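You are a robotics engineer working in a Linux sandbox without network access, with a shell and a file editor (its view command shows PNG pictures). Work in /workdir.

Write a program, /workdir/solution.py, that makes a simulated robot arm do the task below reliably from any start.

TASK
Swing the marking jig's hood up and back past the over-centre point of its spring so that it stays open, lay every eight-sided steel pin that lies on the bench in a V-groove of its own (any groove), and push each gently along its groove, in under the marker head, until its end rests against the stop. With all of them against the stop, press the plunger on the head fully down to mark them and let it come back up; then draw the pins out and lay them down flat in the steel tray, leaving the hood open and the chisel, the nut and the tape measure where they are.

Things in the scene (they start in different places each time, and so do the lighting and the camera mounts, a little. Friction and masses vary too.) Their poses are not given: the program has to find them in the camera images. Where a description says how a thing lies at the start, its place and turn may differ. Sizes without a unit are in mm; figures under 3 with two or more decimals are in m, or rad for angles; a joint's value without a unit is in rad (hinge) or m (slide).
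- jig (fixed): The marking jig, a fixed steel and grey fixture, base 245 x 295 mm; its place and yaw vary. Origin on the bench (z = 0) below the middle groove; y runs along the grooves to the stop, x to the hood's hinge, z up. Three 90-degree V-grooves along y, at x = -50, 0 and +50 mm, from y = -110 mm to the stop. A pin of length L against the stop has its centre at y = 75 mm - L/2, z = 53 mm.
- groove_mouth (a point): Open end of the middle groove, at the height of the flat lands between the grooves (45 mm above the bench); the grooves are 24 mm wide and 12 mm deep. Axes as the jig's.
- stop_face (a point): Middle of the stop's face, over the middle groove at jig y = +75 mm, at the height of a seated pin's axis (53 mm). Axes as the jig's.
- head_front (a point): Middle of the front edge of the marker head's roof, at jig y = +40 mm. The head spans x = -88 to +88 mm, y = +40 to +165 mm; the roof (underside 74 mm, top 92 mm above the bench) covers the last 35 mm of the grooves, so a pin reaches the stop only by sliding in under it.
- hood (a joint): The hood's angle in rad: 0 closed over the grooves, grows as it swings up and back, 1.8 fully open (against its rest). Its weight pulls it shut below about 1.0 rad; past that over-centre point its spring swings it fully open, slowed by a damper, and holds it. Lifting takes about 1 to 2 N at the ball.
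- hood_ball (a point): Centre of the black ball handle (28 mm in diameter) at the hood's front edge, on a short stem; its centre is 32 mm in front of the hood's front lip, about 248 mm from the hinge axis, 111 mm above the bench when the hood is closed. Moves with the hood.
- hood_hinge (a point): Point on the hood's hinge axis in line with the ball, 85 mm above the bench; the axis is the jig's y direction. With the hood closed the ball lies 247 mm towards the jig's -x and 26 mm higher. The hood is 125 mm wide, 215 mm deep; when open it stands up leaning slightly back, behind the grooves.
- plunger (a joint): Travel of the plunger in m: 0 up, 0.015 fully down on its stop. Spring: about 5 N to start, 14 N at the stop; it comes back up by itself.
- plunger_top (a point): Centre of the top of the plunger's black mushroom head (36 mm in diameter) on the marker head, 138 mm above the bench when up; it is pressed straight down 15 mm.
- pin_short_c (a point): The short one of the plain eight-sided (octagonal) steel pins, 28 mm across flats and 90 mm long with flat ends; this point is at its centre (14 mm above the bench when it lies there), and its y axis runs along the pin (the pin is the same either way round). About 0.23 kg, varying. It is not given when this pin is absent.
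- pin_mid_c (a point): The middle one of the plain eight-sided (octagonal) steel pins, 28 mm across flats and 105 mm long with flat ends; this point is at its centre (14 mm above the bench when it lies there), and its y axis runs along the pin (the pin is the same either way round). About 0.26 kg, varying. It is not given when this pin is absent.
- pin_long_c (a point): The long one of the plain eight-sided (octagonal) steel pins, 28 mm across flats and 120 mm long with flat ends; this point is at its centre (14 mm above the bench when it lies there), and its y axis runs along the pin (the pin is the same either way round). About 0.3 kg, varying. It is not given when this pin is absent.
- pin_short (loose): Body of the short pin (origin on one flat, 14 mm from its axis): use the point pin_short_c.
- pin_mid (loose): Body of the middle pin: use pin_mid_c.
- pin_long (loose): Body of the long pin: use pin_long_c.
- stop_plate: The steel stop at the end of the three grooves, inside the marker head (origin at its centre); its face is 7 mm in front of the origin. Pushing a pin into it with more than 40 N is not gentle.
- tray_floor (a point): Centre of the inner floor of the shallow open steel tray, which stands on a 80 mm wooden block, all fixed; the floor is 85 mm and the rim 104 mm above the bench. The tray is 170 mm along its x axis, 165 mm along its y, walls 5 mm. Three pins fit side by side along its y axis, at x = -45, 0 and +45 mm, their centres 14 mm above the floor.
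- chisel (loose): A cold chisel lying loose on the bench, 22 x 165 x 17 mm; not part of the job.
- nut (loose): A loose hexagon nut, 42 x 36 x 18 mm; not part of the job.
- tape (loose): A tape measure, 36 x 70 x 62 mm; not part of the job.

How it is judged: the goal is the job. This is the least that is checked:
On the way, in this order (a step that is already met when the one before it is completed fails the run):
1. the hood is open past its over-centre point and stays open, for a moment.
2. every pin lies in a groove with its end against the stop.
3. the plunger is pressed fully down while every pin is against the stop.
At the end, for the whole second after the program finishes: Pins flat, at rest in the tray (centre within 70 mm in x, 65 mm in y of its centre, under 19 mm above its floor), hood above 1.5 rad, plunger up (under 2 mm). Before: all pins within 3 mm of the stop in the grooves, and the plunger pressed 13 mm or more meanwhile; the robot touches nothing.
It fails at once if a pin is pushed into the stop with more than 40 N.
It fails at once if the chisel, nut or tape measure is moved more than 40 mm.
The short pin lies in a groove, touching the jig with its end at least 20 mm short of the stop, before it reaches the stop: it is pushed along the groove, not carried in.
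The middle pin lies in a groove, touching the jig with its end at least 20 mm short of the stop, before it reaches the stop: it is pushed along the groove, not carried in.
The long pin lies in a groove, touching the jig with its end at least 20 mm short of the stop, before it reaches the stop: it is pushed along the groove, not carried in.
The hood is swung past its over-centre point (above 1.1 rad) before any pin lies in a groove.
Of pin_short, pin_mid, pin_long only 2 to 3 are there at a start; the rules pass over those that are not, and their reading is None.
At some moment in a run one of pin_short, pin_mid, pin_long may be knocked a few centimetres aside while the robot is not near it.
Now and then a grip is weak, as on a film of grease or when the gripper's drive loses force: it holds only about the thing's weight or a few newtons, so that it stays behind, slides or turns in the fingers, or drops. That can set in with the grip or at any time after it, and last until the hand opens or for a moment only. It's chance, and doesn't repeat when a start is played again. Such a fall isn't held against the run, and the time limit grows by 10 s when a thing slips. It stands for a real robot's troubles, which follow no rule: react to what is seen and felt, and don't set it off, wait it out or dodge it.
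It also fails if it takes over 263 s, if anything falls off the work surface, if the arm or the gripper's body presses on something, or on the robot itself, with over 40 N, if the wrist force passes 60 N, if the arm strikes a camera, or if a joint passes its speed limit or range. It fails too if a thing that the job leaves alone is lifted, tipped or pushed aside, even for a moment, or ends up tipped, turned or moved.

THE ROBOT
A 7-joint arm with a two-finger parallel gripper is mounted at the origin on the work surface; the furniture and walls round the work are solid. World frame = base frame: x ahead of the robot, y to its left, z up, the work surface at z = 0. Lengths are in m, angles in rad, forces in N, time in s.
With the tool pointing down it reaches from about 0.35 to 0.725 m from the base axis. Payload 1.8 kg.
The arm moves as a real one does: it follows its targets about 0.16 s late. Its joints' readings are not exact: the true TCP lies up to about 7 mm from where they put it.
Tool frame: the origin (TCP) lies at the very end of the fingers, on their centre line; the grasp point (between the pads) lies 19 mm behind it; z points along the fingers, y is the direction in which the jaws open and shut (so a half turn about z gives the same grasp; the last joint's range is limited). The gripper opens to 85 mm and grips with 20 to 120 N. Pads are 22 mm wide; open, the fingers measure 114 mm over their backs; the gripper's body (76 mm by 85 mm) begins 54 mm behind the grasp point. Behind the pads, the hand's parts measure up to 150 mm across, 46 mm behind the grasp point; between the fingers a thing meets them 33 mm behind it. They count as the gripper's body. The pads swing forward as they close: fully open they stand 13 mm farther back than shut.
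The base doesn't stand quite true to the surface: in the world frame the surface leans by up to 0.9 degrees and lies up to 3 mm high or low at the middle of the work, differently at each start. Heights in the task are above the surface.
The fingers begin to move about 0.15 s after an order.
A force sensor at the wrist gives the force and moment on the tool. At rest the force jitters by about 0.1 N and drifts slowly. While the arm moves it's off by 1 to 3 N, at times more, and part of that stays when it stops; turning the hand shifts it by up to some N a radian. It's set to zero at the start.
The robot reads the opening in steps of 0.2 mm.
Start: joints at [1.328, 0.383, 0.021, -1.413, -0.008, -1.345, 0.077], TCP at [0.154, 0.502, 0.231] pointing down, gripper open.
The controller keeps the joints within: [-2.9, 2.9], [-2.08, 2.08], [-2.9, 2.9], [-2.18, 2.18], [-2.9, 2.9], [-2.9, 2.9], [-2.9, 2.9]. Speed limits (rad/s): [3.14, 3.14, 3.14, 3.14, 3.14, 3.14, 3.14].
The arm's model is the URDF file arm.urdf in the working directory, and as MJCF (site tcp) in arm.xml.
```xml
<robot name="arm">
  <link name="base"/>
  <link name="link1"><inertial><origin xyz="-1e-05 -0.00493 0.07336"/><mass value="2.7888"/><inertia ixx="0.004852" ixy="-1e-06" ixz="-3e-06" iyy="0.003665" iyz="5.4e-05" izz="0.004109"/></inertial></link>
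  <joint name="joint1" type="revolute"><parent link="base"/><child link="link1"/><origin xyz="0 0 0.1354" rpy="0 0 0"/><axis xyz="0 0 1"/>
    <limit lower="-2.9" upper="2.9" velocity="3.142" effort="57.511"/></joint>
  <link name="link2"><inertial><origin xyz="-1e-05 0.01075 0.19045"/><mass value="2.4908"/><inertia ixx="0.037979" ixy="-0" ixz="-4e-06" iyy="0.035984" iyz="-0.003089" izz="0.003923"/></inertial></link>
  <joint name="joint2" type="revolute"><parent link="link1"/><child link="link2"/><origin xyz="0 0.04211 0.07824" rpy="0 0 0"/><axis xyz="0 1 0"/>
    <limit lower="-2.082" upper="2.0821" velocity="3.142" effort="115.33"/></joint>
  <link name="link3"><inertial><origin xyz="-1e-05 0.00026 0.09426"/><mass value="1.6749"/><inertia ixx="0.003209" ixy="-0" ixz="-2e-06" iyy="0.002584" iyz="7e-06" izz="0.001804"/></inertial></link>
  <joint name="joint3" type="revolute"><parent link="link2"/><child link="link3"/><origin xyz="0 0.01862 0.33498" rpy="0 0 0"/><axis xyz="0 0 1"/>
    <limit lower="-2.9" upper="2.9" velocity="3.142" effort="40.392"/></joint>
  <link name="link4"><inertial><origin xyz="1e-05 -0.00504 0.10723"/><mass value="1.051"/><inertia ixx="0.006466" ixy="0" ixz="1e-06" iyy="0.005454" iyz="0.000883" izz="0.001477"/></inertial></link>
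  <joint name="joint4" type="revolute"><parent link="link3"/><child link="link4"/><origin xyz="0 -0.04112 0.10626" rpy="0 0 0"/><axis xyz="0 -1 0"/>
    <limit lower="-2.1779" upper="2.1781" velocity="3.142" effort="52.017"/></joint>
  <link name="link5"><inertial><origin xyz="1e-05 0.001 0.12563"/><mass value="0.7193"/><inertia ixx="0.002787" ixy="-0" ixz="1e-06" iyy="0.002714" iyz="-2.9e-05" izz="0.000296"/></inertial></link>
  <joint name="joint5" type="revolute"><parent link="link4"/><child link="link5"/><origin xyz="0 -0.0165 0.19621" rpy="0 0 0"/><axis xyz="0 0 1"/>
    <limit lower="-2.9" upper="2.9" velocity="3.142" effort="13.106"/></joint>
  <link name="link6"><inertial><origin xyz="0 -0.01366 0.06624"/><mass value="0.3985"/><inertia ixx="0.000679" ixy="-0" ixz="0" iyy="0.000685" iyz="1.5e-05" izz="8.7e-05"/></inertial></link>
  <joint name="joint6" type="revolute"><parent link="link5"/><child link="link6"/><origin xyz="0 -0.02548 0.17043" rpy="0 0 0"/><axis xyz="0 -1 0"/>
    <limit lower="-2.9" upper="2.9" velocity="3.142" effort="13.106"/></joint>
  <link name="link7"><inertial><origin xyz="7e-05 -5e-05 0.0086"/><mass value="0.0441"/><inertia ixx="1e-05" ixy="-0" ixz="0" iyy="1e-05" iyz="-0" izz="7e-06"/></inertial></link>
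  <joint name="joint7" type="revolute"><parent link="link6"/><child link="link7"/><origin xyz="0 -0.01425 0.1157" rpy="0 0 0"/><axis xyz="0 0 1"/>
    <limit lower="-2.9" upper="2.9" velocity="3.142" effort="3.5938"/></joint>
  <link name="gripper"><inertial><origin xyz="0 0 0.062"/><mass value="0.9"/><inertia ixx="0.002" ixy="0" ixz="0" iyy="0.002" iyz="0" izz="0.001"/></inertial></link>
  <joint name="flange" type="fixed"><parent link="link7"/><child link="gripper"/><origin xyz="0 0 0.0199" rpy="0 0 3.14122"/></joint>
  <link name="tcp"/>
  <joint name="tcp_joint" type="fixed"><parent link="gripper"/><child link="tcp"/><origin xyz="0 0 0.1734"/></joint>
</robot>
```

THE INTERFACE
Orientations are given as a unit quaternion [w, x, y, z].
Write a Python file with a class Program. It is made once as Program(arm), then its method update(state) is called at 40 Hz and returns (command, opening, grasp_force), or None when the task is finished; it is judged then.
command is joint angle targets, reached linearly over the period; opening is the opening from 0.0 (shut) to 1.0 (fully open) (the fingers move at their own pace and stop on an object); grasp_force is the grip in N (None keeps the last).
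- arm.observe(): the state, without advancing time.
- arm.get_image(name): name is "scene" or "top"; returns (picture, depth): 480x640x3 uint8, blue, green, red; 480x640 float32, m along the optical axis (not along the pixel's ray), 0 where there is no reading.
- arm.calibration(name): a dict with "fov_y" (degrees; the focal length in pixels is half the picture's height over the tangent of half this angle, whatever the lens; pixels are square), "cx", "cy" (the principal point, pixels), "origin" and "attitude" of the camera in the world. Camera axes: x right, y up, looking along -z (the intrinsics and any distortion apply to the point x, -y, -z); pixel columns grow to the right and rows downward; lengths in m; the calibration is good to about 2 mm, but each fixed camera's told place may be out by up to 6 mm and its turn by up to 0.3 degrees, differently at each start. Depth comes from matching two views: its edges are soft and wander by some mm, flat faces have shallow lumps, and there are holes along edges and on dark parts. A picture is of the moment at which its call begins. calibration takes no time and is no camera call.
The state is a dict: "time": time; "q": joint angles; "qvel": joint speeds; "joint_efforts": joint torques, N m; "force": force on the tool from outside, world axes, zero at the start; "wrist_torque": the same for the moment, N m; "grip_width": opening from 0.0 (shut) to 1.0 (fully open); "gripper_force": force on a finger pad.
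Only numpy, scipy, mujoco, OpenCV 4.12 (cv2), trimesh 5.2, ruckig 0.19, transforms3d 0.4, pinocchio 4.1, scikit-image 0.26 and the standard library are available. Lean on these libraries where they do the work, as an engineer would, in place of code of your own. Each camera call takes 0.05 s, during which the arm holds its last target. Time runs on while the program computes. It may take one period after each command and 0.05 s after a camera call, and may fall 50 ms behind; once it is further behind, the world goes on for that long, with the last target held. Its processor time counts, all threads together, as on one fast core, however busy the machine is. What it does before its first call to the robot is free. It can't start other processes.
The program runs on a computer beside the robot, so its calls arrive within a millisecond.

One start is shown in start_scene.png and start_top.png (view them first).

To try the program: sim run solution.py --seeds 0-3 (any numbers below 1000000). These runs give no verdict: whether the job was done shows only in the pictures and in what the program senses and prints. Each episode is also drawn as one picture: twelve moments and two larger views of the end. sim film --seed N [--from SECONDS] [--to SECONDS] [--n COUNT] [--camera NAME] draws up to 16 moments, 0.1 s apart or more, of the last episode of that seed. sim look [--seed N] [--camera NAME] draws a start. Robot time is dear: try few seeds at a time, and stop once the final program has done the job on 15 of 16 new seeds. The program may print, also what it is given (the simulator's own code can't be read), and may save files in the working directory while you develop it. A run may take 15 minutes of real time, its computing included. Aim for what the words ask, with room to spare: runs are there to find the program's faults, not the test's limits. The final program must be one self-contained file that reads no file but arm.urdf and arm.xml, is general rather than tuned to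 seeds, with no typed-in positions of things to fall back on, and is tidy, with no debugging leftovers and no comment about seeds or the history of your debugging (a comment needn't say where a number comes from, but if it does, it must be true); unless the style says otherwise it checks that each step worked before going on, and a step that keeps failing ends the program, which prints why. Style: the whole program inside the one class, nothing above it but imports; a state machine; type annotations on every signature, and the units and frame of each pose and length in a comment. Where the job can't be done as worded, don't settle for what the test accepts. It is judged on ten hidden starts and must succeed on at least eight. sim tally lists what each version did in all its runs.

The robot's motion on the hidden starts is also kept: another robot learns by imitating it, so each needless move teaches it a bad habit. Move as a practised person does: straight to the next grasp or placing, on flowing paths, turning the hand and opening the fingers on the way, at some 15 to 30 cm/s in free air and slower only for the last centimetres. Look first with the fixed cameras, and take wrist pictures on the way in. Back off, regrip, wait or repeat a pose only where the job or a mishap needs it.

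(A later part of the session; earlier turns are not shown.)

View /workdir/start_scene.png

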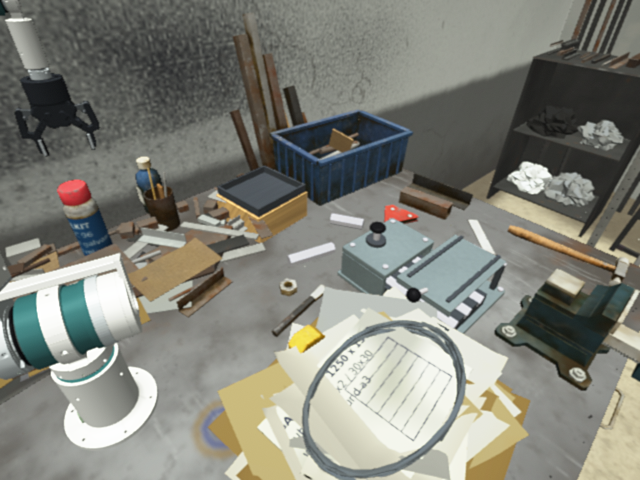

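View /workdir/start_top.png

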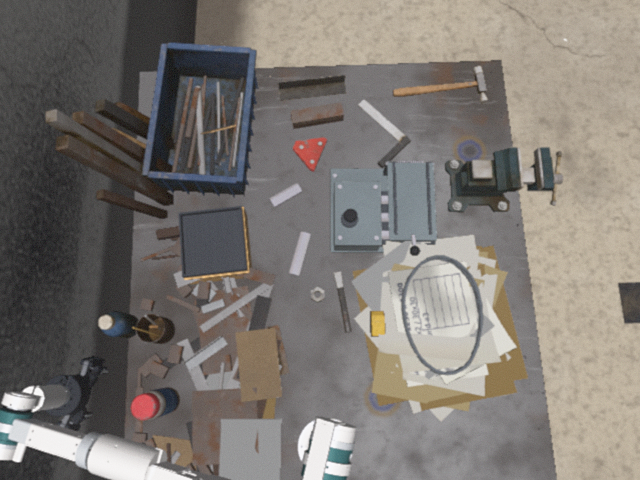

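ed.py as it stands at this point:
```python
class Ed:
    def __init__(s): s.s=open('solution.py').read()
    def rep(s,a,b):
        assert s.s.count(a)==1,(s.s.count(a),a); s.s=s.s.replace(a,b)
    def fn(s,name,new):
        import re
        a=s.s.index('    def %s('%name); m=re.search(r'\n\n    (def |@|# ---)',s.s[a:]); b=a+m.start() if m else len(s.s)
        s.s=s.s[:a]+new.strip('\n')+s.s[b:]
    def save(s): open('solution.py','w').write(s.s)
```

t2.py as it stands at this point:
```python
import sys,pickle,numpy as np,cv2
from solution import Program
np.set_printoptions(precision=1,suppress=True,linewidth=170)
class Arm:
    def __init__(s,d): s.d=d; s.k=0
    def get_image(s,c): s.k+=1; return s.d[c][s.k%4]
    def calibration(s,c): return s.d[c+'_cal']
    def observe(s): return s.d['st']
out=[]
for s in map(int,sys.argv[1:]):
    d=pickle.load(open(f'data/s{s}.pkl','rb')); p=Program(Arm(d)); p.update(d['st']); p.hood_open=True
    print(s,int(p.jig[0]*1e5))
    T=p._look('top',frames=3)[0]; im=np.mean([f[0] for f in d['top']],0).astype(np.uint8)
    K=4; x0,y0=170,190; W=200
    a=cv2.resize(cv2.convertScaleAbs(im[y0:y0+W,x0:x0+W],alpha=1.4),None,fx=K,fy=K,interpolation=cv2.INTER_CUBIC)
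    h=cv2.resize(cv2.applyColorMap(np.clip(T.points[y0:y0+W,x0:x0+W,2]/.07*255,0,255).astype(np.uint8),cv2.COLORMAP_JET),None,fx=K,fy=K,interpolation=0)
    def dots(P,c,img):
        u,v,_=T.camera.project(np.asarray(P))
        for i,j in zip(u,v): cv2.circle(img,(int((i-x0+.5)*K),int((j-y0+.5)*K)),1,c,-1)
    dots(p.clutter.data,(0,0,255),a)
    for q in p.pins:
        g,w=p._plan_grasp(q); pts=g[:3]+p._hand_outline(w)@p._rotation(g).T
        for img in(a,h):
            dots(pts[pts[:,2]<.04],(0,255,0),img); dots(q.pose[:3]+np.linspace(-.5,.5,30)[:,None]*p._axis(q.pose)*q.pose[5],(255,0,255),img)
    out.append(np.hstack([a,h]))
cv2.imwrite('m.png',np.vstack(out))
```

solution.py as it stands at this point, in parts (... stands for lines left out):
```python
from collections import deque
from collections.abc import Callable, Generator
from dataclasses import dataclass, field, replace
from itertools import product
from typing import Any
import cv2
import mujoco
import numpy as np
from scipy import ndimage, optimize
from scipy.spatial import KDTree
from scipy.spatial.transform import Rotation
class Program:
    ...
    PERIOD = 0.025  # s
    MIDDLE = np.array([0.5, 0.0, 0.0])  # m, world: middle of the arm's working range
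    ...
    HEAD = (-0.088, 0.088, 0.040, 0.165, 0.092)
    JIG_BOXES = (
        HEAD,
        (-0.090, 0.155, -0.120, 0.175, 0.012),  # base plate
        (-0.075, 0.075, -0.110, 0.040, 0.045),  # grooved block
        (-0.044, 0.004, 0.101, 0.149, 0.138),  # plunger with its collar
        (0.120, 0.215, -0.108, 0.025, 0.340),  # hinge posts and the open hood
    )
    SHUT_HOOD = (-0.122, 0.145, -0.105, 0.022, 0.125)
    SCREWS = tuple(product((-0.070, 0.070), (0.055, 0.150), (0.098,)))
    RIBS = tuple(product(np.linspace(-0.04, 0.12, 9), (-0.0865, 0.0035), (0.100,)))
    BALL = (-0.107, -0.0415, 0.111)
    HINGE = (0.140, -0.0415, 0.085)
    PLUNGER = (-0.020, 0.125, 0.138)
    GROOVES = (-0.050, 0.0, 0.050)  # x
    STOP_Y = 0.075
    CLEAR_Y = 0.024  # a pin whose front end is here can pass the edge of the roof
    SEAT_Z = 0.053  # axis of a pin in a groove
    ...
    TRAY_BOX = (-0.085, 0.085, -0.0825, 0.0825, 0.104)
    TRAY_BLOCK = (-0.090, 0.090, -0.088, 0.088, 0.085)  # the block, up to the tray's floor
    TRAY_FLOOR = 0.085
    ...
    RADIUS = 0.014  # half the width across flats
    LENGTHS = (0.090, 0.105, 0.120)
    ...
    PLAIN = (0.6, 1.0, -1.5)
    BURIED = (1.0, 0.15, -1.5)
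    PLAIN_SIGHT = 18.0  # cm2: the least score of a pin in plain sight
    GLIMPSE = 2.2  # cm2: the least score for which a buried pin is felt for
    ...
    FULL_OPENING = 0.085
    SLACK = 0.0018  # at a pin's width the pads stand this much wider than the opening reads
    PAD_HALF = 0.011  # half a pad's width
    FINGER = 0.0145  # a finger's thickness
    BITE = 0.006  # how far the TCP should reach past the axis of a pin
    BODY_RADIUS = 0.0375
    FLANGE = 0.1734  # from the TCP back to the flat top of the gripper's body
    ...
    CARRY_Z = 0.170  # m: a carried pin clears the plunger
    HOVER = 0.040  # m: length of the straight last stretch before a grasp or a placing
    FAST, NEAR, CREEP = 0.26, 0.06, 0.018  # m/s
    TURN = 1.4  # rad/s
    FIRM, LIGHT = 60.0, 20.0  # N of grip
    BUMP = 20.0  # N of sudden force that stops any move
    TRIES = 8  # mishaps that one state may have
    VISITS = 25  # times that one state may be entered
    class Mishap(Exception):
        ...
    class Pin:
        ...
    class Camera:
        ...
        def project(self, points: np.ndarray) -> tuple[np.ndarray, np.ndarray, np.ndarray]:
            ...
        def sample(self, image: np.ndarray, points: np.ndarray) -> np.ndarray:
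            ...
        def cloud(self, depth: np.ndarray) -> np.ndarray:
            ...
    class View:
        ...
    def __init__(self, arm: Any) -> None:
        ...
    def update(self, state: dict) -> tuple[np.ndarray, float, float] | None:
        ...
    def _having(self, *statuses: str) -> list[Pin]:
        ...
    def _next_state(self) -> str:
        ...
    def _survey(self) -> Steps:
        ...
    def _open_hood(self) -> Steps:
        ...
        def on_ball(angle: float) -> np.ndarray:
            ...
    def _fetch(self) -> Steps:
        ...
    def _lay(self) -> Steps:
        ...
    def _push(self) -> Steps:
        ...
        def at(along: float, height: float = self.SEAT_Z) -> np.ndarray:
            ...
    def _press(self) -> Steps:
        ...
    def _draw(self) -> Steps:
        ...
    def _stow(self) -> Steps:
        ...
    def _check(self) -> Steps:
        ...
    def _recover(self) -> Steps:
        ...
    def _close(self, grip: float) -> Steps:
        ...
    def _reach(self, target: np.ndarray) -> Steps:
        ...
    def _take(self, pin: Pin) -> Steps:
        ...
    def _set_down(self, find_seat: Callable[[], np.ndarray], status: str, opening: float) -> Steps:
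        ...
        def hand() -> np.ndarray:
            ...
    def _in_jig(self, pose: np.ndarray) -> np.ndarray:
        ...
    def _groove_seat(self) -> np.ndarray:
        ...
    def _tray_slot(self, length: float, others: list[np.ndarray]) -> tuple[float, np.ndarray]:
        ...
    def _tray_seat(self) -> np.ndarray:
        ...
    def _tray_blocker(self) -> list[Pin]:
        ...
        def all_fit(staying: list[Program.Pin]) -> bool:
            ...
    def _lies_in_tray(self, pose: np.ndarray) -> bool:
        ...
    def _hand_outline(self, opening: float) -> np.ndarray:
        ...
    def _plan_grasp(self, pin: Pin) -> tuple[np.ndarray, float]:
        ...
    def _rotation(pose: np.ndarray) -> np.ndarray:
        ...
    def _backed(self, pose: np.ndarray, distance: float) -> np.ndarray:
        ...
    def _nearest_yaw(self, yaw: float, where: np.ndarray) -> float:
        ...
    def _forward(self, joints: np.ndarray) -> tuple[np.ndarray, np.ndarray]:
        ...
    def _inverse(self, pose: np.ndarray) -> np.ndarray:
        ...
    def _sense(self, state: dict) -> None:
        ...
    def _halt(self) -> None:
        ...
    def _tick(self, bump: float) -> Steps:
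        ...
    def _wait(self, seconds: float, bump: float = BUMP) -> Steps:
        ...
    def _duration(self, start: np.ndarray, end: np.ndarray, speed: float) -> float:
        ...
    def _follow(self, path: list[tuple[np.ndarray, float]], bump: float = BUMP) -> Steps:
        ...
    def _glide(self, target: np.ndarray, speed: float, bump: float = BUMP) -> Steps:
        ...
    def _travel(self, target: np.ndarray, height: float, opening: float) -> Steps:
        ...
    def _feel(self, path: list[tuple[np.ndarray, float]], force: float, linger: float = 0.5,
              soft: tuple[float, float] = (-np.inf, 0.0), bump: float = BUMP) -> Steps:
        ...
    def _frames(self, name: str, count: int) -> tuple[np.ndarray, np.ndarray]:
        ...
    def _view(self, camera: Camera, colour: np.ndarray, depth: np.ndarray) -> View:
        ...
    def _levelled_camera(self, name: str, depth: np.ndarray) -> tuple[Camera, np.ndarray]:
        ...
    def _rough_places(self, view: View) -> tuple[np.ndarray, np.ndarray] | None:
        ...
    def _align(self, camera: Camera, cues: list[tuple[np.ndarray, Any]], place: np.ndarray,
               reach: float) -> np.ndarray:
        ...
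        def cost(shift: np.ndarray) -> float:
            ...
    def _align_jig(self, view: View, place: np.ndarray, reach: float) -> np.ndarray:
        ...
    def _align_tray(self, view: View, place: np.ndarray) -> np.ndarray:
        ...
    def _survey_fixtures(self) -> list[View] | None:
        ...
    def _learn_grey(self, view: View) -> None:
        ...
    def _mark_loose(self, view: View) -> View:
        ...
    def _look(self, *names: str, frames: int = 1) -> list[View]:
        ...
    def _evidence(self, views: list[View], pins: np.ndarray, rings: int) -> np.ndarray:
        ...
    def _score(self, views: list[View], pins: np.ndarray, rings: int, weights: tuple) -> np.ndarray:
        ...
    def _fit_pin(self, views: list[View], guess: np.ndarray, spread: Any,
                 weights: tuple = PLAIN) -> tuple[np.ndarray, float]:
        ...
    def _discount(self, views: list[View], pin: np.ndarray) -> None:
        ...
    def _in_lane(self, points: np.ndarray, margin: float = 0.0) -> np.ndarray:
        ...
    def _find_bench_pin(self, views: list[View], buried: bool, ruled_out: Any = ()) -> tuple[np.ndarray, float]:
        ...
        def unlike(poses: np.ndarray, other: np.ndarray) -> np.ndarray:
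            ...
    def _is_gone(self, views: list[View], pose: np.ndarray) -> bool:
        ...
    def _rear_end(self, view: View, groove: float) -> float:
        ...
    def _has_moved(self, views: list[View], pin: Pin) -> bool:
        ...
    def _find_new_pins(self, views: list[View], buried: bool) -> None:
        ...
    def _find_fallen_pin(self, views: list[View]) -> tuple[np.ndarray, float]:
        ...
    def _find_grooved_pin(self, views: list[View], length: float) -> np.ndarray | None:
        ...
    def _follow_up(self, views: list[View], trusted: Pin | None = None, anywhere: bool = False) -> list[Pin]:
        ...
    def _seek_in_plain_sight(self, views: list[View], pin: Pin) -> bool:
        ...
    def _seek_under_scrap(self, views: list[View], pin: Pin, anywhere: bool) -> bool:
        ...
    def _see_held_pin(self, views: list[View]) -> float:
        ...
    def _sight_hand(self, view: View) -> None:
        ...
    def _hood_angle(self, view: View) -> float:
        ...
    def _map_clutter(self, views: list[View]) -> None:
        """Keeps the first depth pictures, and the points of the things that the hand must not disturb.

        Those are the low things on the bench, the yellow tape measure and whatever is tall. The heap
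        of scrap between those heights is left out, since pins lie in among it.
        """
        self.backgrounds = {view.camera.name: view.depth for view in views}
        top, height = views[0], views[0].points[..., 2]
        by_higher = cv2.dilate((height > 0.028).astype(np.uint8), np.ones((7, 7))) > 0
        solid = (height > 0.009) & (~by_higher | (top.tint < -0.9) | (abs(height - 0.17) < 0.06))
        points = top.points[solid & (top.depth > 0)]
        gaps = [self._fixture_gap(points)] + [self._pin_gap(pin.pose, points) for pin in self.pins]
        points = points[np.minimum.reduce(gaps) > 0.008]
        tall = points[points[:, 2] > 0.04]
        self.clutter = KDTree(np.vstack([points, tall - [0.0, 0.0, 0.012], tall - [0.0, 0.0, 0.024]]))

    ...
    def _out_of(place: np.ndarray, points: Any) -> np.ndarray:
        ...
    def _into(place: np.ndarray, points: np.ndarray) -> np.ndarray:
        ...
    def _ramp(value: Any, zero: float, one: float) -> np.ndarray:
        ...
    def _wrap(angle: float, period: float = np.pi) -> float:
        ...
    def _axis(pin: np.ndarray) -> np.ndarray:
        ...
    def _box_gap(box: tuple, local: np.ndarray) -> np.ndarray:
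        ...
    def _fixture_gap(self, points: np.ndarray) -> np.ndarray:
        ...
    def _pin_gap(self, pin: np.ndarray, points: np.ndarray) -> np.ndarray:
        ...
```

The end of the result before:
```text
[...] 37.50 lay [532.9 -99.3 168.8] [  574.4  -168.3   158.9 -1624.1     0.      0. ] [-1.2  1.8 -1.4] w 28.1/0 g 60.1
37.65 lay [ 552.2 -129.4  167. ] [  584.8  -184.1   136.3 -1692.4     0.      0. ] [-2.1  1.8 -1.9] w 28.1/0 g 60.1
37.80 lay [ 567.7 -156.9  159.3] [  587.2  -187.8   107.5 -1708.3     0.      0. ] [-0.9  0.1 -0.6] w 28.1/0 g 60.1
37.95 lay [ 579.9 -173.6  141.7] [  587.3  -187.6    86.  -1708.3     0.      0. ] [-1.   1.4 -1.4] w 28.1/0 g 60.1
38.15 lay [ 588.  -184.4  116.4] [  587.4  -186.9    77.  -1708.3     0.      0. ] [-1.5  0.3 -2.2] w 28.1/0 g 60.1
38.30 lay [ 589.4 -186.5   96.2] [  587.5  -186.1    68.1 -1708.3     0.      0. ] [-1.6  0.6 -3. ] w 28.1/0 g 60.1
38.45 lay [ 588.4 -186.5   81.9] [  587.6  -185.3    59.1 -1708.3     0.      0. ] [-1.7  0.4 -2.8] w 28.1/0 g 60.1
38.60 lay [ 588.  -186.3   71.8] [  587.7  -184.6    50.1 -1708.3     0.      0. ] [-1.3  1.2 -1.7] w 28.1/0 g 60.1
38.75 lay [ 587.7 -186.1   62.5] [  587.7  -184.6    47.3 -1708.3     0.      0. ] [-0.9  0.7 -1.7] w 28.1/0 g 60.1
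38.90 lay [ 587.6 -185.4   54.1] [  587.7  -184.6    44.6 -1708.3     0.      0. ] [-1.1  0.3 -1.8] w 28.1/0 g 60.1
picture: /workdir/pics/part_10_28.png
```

```bash
cd /workdir && for r in "0 8" "16 20" "27 30" "38 42"; do set -- $r; sim film --seed 28 --n 2 --camera top --from $1 --to $2; done; python - <<'EOF'
import cv2,glob,os,numpy as np
f=sorted(glob.glob('pics/part_*'),key=os.path.getmtime)[-4:]
c=[]
for x in f:
    m=cv2.imread(x)
    for k in (0,600): c.append(cv2.resize(cv2.convertScaleAbs(m[230:350,k+215:k+315],alpha=1.5),None,fx=4,fy=4,interpolation=cv2.INTER_CUBIC))
cv2.imwrite('m.png',np.vstack([np.hstack(c[:4]),np.hstack(c[4:])]))
EOF
```

View /workdir/m.png

```text
picture: /workdir/pics/part_11_28.png
picture: /workdir/pics/part_12_28.png
picture: /workdir/pics/part_13_28.png
picture: /workdir/pics/part_14_28.png
```

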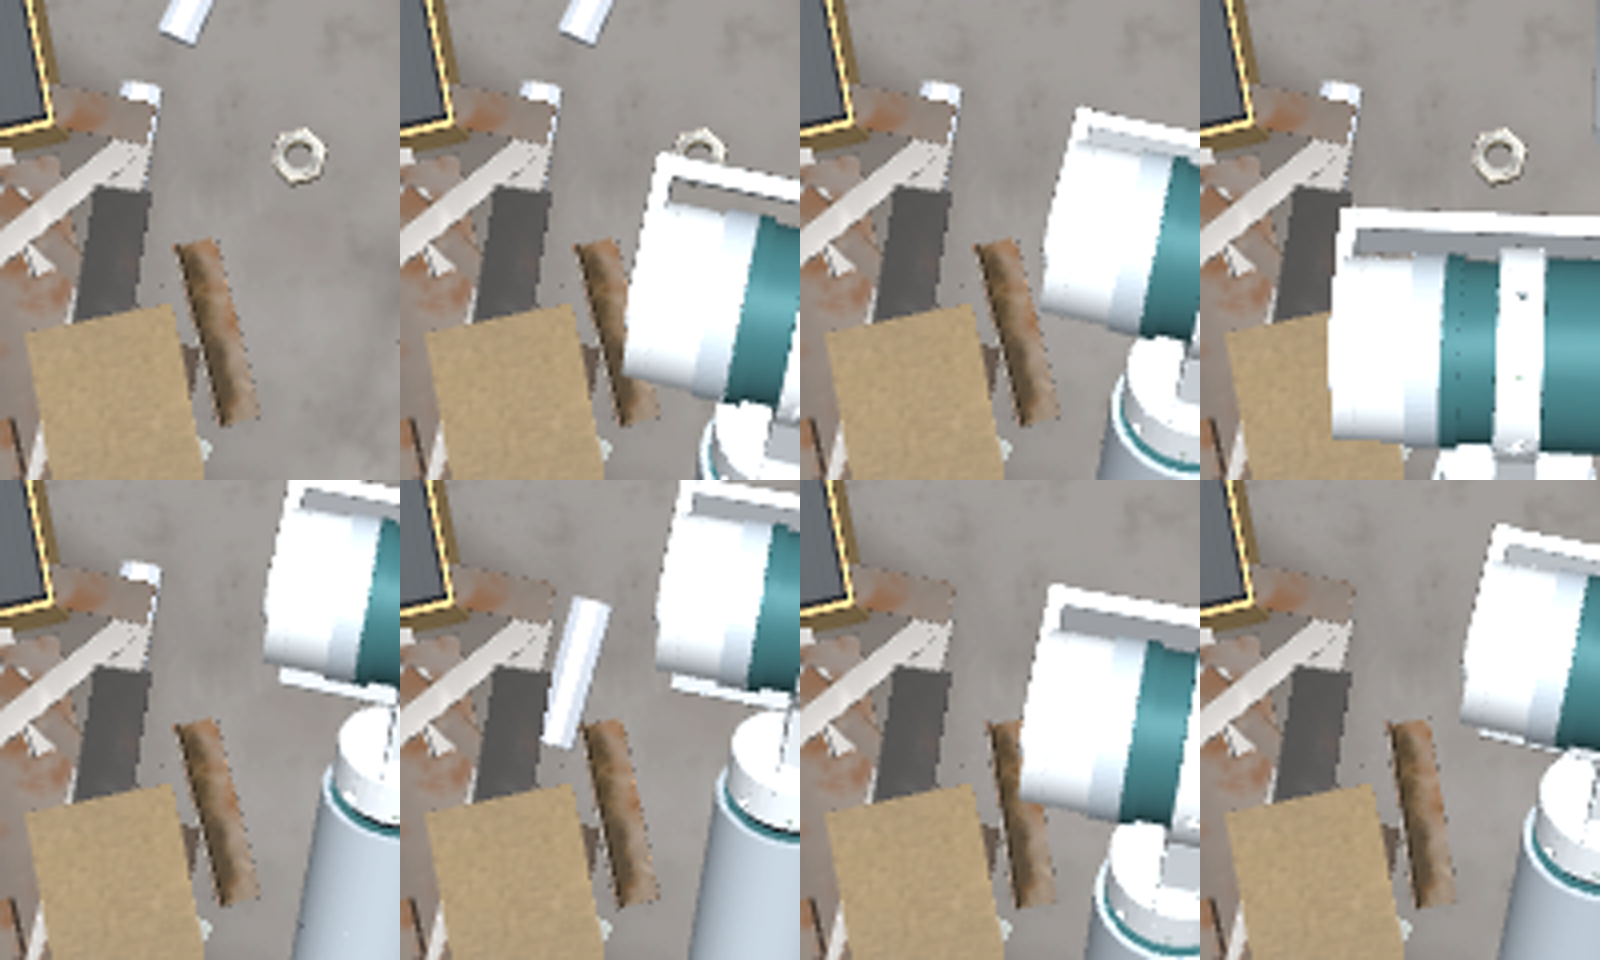

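```bash
cd /workdir && export OMP_NUM_THREADS=1; for a in 0 20 40 60; do python off2.py $a $((a+20)) > oa$a.log & done; wait
python - <<'EOF'
from ed import Ed
e=Ed(); e.rep("solid = (height > 0.009) &","solid = (height > 0.006) &"); e.save()
EOF
for a in 0 20 40 60; do python off2.py $a $((a+20)) > ob$a.log & done; wait
cat oa0.log oa20.log oa40.log oa60.log | sed 's/ t [0-9 ]*//' > A; cat ob0.log ob20.log ob40.log ob60.log| sed 's/ t [0-9 ]*//' > B; diff <(sed 's/clutter.*//' A) <(sed 's/clutter.*//' B); cat B
sed -i 's/K=4; x0,y0=170,190; W=200/K=2; x0,y0=130,30; W=400/' t2.py; python t2.py 28 5
```

View /workdir/m.png

```text
1a2
>      [ 655.   125.  2079.5]  shift 12 lean 0.00 w 0.06 solid 49 
4a6,9
> 4 3 [-6.1  4.4 -6.8]vise 26  
>      [ 669.9  107.1 1412.8]  shift 12 lean 0.00 w 0.06 solid 67 
> 5 2 [-3.1  3.4 -5.3]vise 50  
>      [ 658.3   98.5 1739.3]  shift 12 lean 0.00 w 0.06 solid 48 
6c11
<      [ 536.5   72.7 1372.5]  shift 0 lean 0.00 w 0.048 solid 52 
---
>      [ 536.5   72.7 1372.5]  shift 12 lean 0.00 w 0.06 solid 40 
9a15
>      [621.4 139.8 537.6]  shift 12 lean 0.00 w 0.06 solid 61 
12c18,20
<      [ 569.9  190.1 1372.3]  shift 12 lean 0.00 w 0.06 solid 7 
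---
>      [ 457.7   75.8 2523.1]  shift 12 lean 0.00 w 0.06 solid 20 
>      [ 569.9  190.1 1372.3]  shift 12 lean 0.18 w 0.06 solid 6 
>      [663.9  82.4 930.9]  shift 12 lean 0.00 w 0.06 solid 52 
16a25
>      [636.4  66.9 449.9]  shift 0 lean 0.00 w 0.048 solid 10 
17a27,31
> 16 3 [-3.5  4.3 -6. ]vise 31  
>      [ 607.9  109.2 1064.3]  shift 12 lean 0.00 w 0.06 solid 31 
>      [ 677.7   68.1 1229.4]  shift 12 lean 0.00 w 0.06 solid 60 
> 17 3 [-7.1  6.4 -4.8]vise 19  
>      [592.   55.7 465.6]  shift 12 lean 0.00 w 0.06 solid 24 
19,20c33,37
<      [669.8 162.1 486.5]  shift 12 lean 0.18 w 0.06 solid 14 
<      [ 421.9  174.  2096.8]  shift 12 lean 0.00 w 0.06 solid 7 
---
>      [521.   64.3 -51. ]  shift 12 lean 0.18 w 0.06 solid 7 
>      [669.8 162.1 486.5]  shift 24 lean 0.00 w 0.048 solid 7 
>      [ 421.9  174.  2096.8]  shift 12 lean 0.00 w 0.048 solid 8 
> 20 3 [-4.8 -2.  -4.5]vise 42  
>      [ 695.9   98.4 2288.4]  shift 12 lean 0.00 w 0.06 solid 65 
22a40,43
> 22 2 [-6.3  3.1 -3.6]vise 29  
>      [ 636.5  123.1 1895.8]  shift 0 lean 0.00 w 0.048 solid 84 
> 23 2 [-2.7 -0.1 -5.2]vise 58  
>      [ 479.7  154.3 2474.4]  shift 0 lean 0.00 w 0.048 solid 14 
23a45
>      [554.6  86.8 560. ]  shift 12 lean 0.00 w 0.06 solid 28 
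26,27c48,49
< 25 3 [-5.8 -1.1 -7. ]vise 26  
<      [ 663.4   58.8 1735.5]  shift 0 lean 0.00 w 0.06 solid 65 
---
> 27 3 [-3.6  2.7 -8.6]vise 42  
>      [ 646.7  133.1 2395.1]  shift 12 lean 0.18 w 0.06 solid 41 
30a53
>      [ 504.2  146.5 2237. ]  shift 0 lean 0.00 w 0.038 solid 30 
32a56,57
> 31 3 [-1.   4.3 -4.6]vise 17  
>      [598.8  86.3 232.2]  shift 12 lean 0.00 w 0.06 solid 41 
33a59
>      [637.5  69.3  66.5]  shift 24 lean 0.18 w 0.06 solid 9 
34a61,65
> 33 3 [-1.3  4.9 -1.5]vise 37  
>      [ 674.3  141.6 1076.2]  shift 12 lean 0.00 w 0.06 solid 30 
>      [ 434.1  126.8 2860.2]  shift 0 lean 0.00 w 0.06 solid 11 
> 40 2 [-4.  -0.6 -5.5]vise 42  
>      [ 446.6   16.3 1956.6]  shift 12 lean 0.00 w 0.06 solid 25 
38a70,74
> 43 3 [-4.  -0.3 -4.3]vise 61  
>      [ 657.9  128.5 2496.8]  shift 12 lean 0.18 w 0.06 solid 49 
>      [ 551.1   97.3 2255.7]  shift 24 lean 0.00 w 0.06 solid 30 
> 45 2 [-3.9  1.4 -4.3]vise 49  
>      [ 603.   114.  2345.6]  shift 0 lean 0.00 w 0.06 solid 61 
40,41c76,84
<      [ 661.9   94.1 2345.8]  shift 12 lean 0.00 w 0.06 solid 46 
<      [ 623.2   38.5 2567.2]  shift 0 lean 0.00 w 0.038 solid 15 
---
>      [ 661.9   94.1 2345.8]  shift 12 lean 0.18 w 0.06 solid 35 
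>      [ 623.2   38.5 2567.2]  shift 12 lean 0.00 w 0.048 solid 6 
> 47 2 [-3.4  0.7 -4.9]vise 43  
>      [463.5 115.6 -82.4]  shift 1 lean 0.18 w 0.048 solid 36 
> 48 3 [ 0.5 -0.3 -3.2]vise 47  
>      [670.8 143.7 578.4]  shift 12 lean 0.00 w 0.06 solid 27 
>      [ 435.3  125.7 2692.6]  shift 0 lean 0.00 w 0.038 solid 38 
> 51 3 [-4.4  4.7 -3.1]vise 23  
>      [ 460.6   91.5 2385.2]  shift 12 lean 0.00 w 0.06 solid 56 
43a87,92
> 55 2 [-6.6  4.  -4.9]vise 44  
>      [455.5  98.5 442.1]  shift 0 lean 0.00 w 0.038 solid 39 
> 56 3 [ 3.1  5.5 -2.7]vise 33  
>      [ 685.8   64.4 1500.2]  shift 12 lean 0.00 w 0.06 solid 60 
> 57 3 [-4.   2.3 -6.7]vise 31  
>      [ 477.1  102.4 1607.2]  shift 0 lean 0.00 w 0.048 solid 58 
45c94
<      [ 571.6  132.8 2934.9]  shift 0 lean 0.00 w 0.048 solid 7 
---
>      [ 571.6  132.8 2934.9]  shift 12 lean 0.18 w 0.06 solid 15 
50c99,100
<      [638.9 157.5 450.9]  shift 12 lean 0.00 w 0.06 solid 23 
---
>      [638.9 157.5 450.9]  shift 12 lean 0.18 w 0.06 solid 11 
>      [463.7 142.2 180.1]  shift 24 lean 0.00 w 0.06 solid 14 
56,57c106,107
<      [ 665.8  142.3 1804. ]  shift 0 lean 0.00 w 0.048 solid 40 
<      [ 624.    61.9 1849.1]  shift 0 lean 0.00 w 0.048 solid 53 
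---
>      [ 665.8  142.3 1804. ]  shift 12 lean 0.00 w 0.06 solid 28 
>      [ 624.    61.9 1849.1]  shift 1 lean 0.18 w 0.038 solid 57 
59a110
>      [ 566.6   79.3 2402.9]  shift 12 lean 0.00 w 0.06 solid 27 
60a112,115
> 69 2 [-4.3  3.5 -2.6]vise 80  
>      [ 482.3  132.5 1810.8]  shift 0 lean 0.00 w 0.038 solid 48 
> 70 2 [-0.8  6.5  1.5]vise 61  
>      [ 443.8   88.4 1962.5]  shift 0 lean 0.00 w 0.038 solid 59 
61a117
>      [519.1 120.7 679.2]  shift 0 lean 0.00 w 0.038 solid 54 
65a122
>      [ 486.   110.1 1053.3]  shift 12 lean 0.00 w 0.06 solid 47 
69c126
<      [ 611.1  209.9 2155.5]  shift 1 lean 0.18 w 0.038 solid 28 
---
>      [ 611.1  209.9 2155.5]  shift 1 lean 0.35 w 0.048 solid 16 
2 3 [-3.1  1.4 -3.1]vise 35  
     [ 655.   125.  2079.5]  shift 12 lean 0.00 w 0.06 solid 49 clutter 9
     [ 386.   215.6 1479.1] B shift 12 lean 0.00 w 0.085 solid 9 clutter 48
3 3 [-5.  1. -3.]vise 32  
     [ 678.8  165.4 2768.5]  shift 1 lean 0.35 w 0.038 solid 90 clutter 8
4 3 [-6.1  4.4 -6.8]vise 26  
     [ 669.9  107.1 1412.8]  shift 12 lean 0.00 w 0.06 solid 67 clutter 11
5 2 [-3.1  3.4 -5.3]vise 50  
     [ 658.3   98.5 1739.3]  shift 12 lean 0.00 w 0.06 solid 48 clutter 12
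6 3 [-5.1  2.4 -6. ]vise 29  
     [ 536.5   72.7 1372.5]  shift 12 lean 0.00 w 0.06 solid 40 clutter 7
     [ 635.9   28.2 3061.8]  shift 1 lean 0.18 w 0.048 solid 6 clutter 52
     [ 368.3  217.6 1568.3] B shift 0 lean 0.00 w 0.085 solid 8 clutter 47
7 3 [-4.7  3.  -5.3]vise 50  
     [621.4 139.8 537.6]  shift 12 lean 0.00 w 0.06 solid 61 clutter 13
     [ 357.5  213.9 2835.5] B shift 12 lean 0.00 w 0.085 solid 6 clutter 33
11 3 [-9.4  0.6 -3. ]vise 45  
     [ 457.7   75.8 2523.1]  shift 12 lean 0.00 w 0.06 solid 20 clutter 8
     [ 569.9  190.1 1372.3]  shift 12 lean 0.18 w 0.06 solid 6 clutter 8
     [663.9  82.4 930.9]  shift 12 lean 0.00 w 0.06 solid 52 clutter 13
13 2 [-0.3  6.8 -3.8]vise 59  
     [ 615.4  220.2 2449.3]  shift 12 lean 0.18 w 0.048 solid 17 clutter 8
14 3 [-6.5  5.9 -2.8]vise 38  
     [ 610.5  177.4 3007.1]  shift 1 lean 0.18 w 0.038 solid 8 clutter 16
     [636.4  66.9 449.9]  shift 0 lean 0.00 w 0.048 solid 10 clutter 10
     [ 435.9  165.4 2950.6]  shift 1 lean 0.18 w 0.048 solid 10 clutter 29
16 3 [-3.5  4.3 -6. ]vise 31  
     [ 607.9  109.2 1064.3]  shift 12 lean 0.00 w 0.06 solid 31 clutter 9
     [ 677.7   68.1 1229.4]  shift 12 lean 0.00 w 0.06 solid 60 clutter 8
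17 3 [-7.1  6.4 -4.8]vise 19  
     [592.   55.7 465.6]  shift 12 lean 0.00 w 0.06 solid 24 clutter 9
18 3 [ 0.6  3.6 -5.2]vise 46  
     [521.   64.3 -51. ]  shift 12 lean 0.18 w 0.06 solid 7 clutter 9
     [669.8 162.1 486.5]  shift 24 lean 0.00 w 0.048 solid 7 clutter 14
     [ 421.9  174.  2096.8]  shift 12 lean 0.00 w 0.048 solid 8 clutter 8
20 3 [-4.8 -2.  -4.5]vise 42  
     [ 695.9   98.4 2288.4]  shift 12 lean 0.00 w 0.06 solid 65 clutter 16
21 3 [-2.2  4.7 -1.9]vise 63  
     [ 415.4  197.  2381.1]  shift 1 lean 0.18 w 0.06 solid 6 clutter 22
22 2 [-6.3  3.1 -3.6]vise 29  
     [ 636.5  123.1 1895.8]  shift 0 lean 0.00 w 0.048 solid 84 clutter 10
23 2 [-2.7 -0.1 -5.2]vise 58  
     [ 479.7  154.3 2474.4]  shift 0 lean 0.00 w 0.048 solid 14 clutter 9
24 3 [-4.6 12.3 -3.5]vise 36  
     [554.6  86.8 560. ]  shift 12 lean 0.00 w 0.06 solid 28 clutter 16
     [408.1 168.  172. ]  shift 0 lean 0.00 w 0.06 solid 5 clutter 38
     [ 657.    39.4 2952.4]  shift 1 lean 0.18 w 0.048 solid 7 clutter 36
27 3 [-3.6  2.7 -8.6]vise 42  
     [ 646.7  133.1 2395.1]  shift 12 lean 0.18 w 0.06 solid 41 clutter 10
28 3 [-5.6  6.6 -6. ]vise 46  
     [ 399.9  165.2 2904.3]  shift 1 lean 0.18 w 0.038 solid 5 clutter 48
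30 3 [-3.7  2.3 -5.7]vise 37  
     [ 504.2  146.5 2237. ]  shift 0 lean 0.00 w 0.038 solid 30 clutter 9
     [ 622.5  155.8 2715.2]  shift 0 lean 0.00 w 0.038 solid 15 clutter 9
     [581.   54.7 500.6]  shift 0 lean 0.00 w 0.06 solid 6 clutter 4
31 3 [-1.   4.3 -4.6]vise 17  
     [598.8  86.3 232.2]  shift 12 lean 0.00 w 0.06 solid 41 clutter 12
32 3 [-2.3  8.6 -3.7]vise 57  
     [637.5  69.3  66.5]  shift 24 lean 0.18 w 0.06 solid 9 clutter 11
     [ 382.3  282.6 1428.1] B shift 1 lean 0.18 w 0.04 solid 10 clutter 12
33 3 [-1.3  4.9 -1.5]vise 37  
     [ 674.3  141.6 1076.2]  shift 12 lean 0.00 w 0.06 solid 30 clutter 8
     [ 434.1  126.8 2860.2]  shift 0 lean 0.00 w 0.06 solid 11 clutter 2
40 2 [-4.  -0.6 -5.5]vise 42  
     [ 446.6   16.3 1956.6]  shift 12 lean 0.00 w 0.06 solid 25 clutter 10
41 3 [-3.5  5.3 -3.4]vise 45  
     [ 497.2  168.7 3180.5]  shift 1 lean 0.35 w 0.048 solid 8 clutter 11
42 3 [ 0.1  4.1 -4.8]vise 42  
     [ 635.   179.8 3029.8]  shift 12 lean 0.18 w 0.06 solid 11 clutter 8
43 3 [-4.  -0.3 -4.3]vise 61  
     [ 657.9  128.5 2496.8]  shift 12 lean 0.18 w 0.06 solid 49 clutter 8
     [ 551.1   97.3 2255.7]  shift 24 lean 0.00 w 0.06 solid 30 clutter 11
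45 2 [-3.9  1.4 -4.3]vise 49  
     [ 603.   114.  2345.6]  shift 0 lean 0.00 w 0.06 solid 61 clutter 6
46 3 [-1.8  0.6 -5.8]vise 20  
     [ 661.9   94.1 2345.8]  shift 12 lean 0.18 w 0.06 solid 35 clutter 9
     [ 623.2   38.5 2567.2]  shift 12 lean 0.00 w 0.048 solid 6 clutter 7
47 2 [-3.4  0.7 -4.9]vise 43  
     [463.5 115.6 -82.4]  shift 1 lean 0.18 w 0.048 solid 36 clutter 8
48 3 [ 0.5 -0.3 -3.2]vise 47  
     [670.8 143.7 578.4]  shift 12 lean 0.00 w 0.06 solid 27 clutter 12
     [ 435.3  125.7 2692.6]  shift 0 lean 0.00 w 0.038 solid 38 clutter 10
51 3 [-4.4  4.7 -3.1]vise 23  
     [ 460.6   91.5 2385.2]  shift 12 lean 0.00 w 0.06 solid 56 clutter 12
52 2 [-2.1 -2.2 -6.3]vise 47  
     [ 557.3  113.6 2518. ]  shift 12 lean 0.00 w 0.06 solid 6 clutter 46
55 2 [-6.6  4.  -4.9]vise 44  
     [455.5  98.5 442.1]  shift 0 lean 0.00 w 0.038 solid 39 clutter 10
56 3 [ 3.1  5.5 -2.7]vise 33  
     [ 685.8   64.4 1500.2]  shift 12 lean 0.00 w 0.06 solid 60 clutter 15
57 3 [-4.   2.3 -6.7]vise 31  
     [ 477.1  102.4 1607.2]  shift 0 lean 0.00 w 0.048 solid 58 clutter 11
59 3 [-3.8 -1.5 -4.2]vise 48  
     [ 571.6  132.8 2934.9]  shift 12 lean 0.18 w 0.06 solid 15 clutter 9
60 2 [ 2.2  4.5 -4.7]vise 74  
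     [ 465.9  133.3 2845.8]  shift 0 lean 0.00 w 0.06 solid 5 clutter 20
     [ 665.6  161.3 2867.2]  shift 1 lean 0.18 w 0.038 solid 5 clutter 7
62 2 [-5.7  2.3 -5.9]vise 58  
     [638.9 157.5 450.9]  shift 12 lean 0.18 w 0.06 solid 11 clutter 8
     [463.7 142.2 180.1]  shift 24 lean 0.00 w 0.06 solid 14 clutter 16
63 3 [-5.1 -3.2 -3.8]vise 68  
     [ 663.2  100.1 1224. ]  shift 0 lean 0.00 w 0.048 solid 44 clutter 10
66 3 [-8.4  0.9 -3.2]vise 49  
     [ 527.8  152.8 2512.8]  shift 0 lean 0.00 w 0.06 solid 5 clutter 10
67 3 [-4.5  4.  -6.6]vise 24  
     [ 665.8  142.3 1804. ]  shift 12 lean 0.00 w 0.06 solid 28 clutter 9
     [ 624.    61.9 1849.1]  shift 1 lean 0.18 w 0.038 solid 57 clutter 7
68 3 [ 0.   4.8 -4.6]vise 57  
     [ 600.2  177.7 2905.3]  shift 1 lean 0.18 w 0.038 solid 8 clutter 33
     [ 566.6   79.3 2402.9]  shift 12 lean 0.00 w 0.06 solid 27 clutter 12
     [ 396.4  212.4 1435.9] B shift 0 lean 0.00 w 0.085 solid 10 clutter 63
69 2 [-4.3  3.5 -2.6]vise 80  
     [ 482.3  132.5 1810.8]  shift 0 lean 0.00 w 0.038 solid 48 clutter 8
70 2 [-0.8  6.5  1.5]vise 61  
     [ 443.8   88.4 1962.5]  shift 0 lean 0.00 w 0.038 solid 59 clutter 10
72 3 [-2.7 -0.5 -4.4]vise 67  
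     [519.1 120.7 679.2]  shift 0 lean 0.00 w 0.038 solid 54 clutter 10
     [570.5  60.2 314.1]  shift 1 lean 0.18 w 0.048 solid 10 clutter 13
     [ 373.6  210.7 2853.1] B shift 0 lean 0.00 w 0.085 solid 36 clutter 35
73 3 [-4.4  6.  -3.5]vise 41  
     [627.8 157.4  70.9]  shift 1 lean 0.18 w 0.06 solid 5 clutter 8
     [ 486.   110.1 1053.3]  shift 12 lean 0.00 w 0.06 solid 47 clutter 10
75 2 [-3.5  1.  -1.1]vise 29  
     [ 459.9  158.4 2334.4]  shift 0 lean 0.00 w 0.06 solid 5 clutter 21
77 2 [-3.1  7.7 -1.4]vise 35  
     [ 611.1  209.9 2155.5]  shift 1 lean 0.35 w 0.048 solid 16 clutter 11
     [ 712.3   38.2 3117.4]  shift 12 lean 0.00 w 0.048 solid 7 clutter 28
79 3 [-2.3  5.9 -3.9]vise 6  
     [ 441.4  148.9 2964.3]  shift 1 lean 0.18 w 0.048 solid 7 clutter 40
28 59114
5 59036
```

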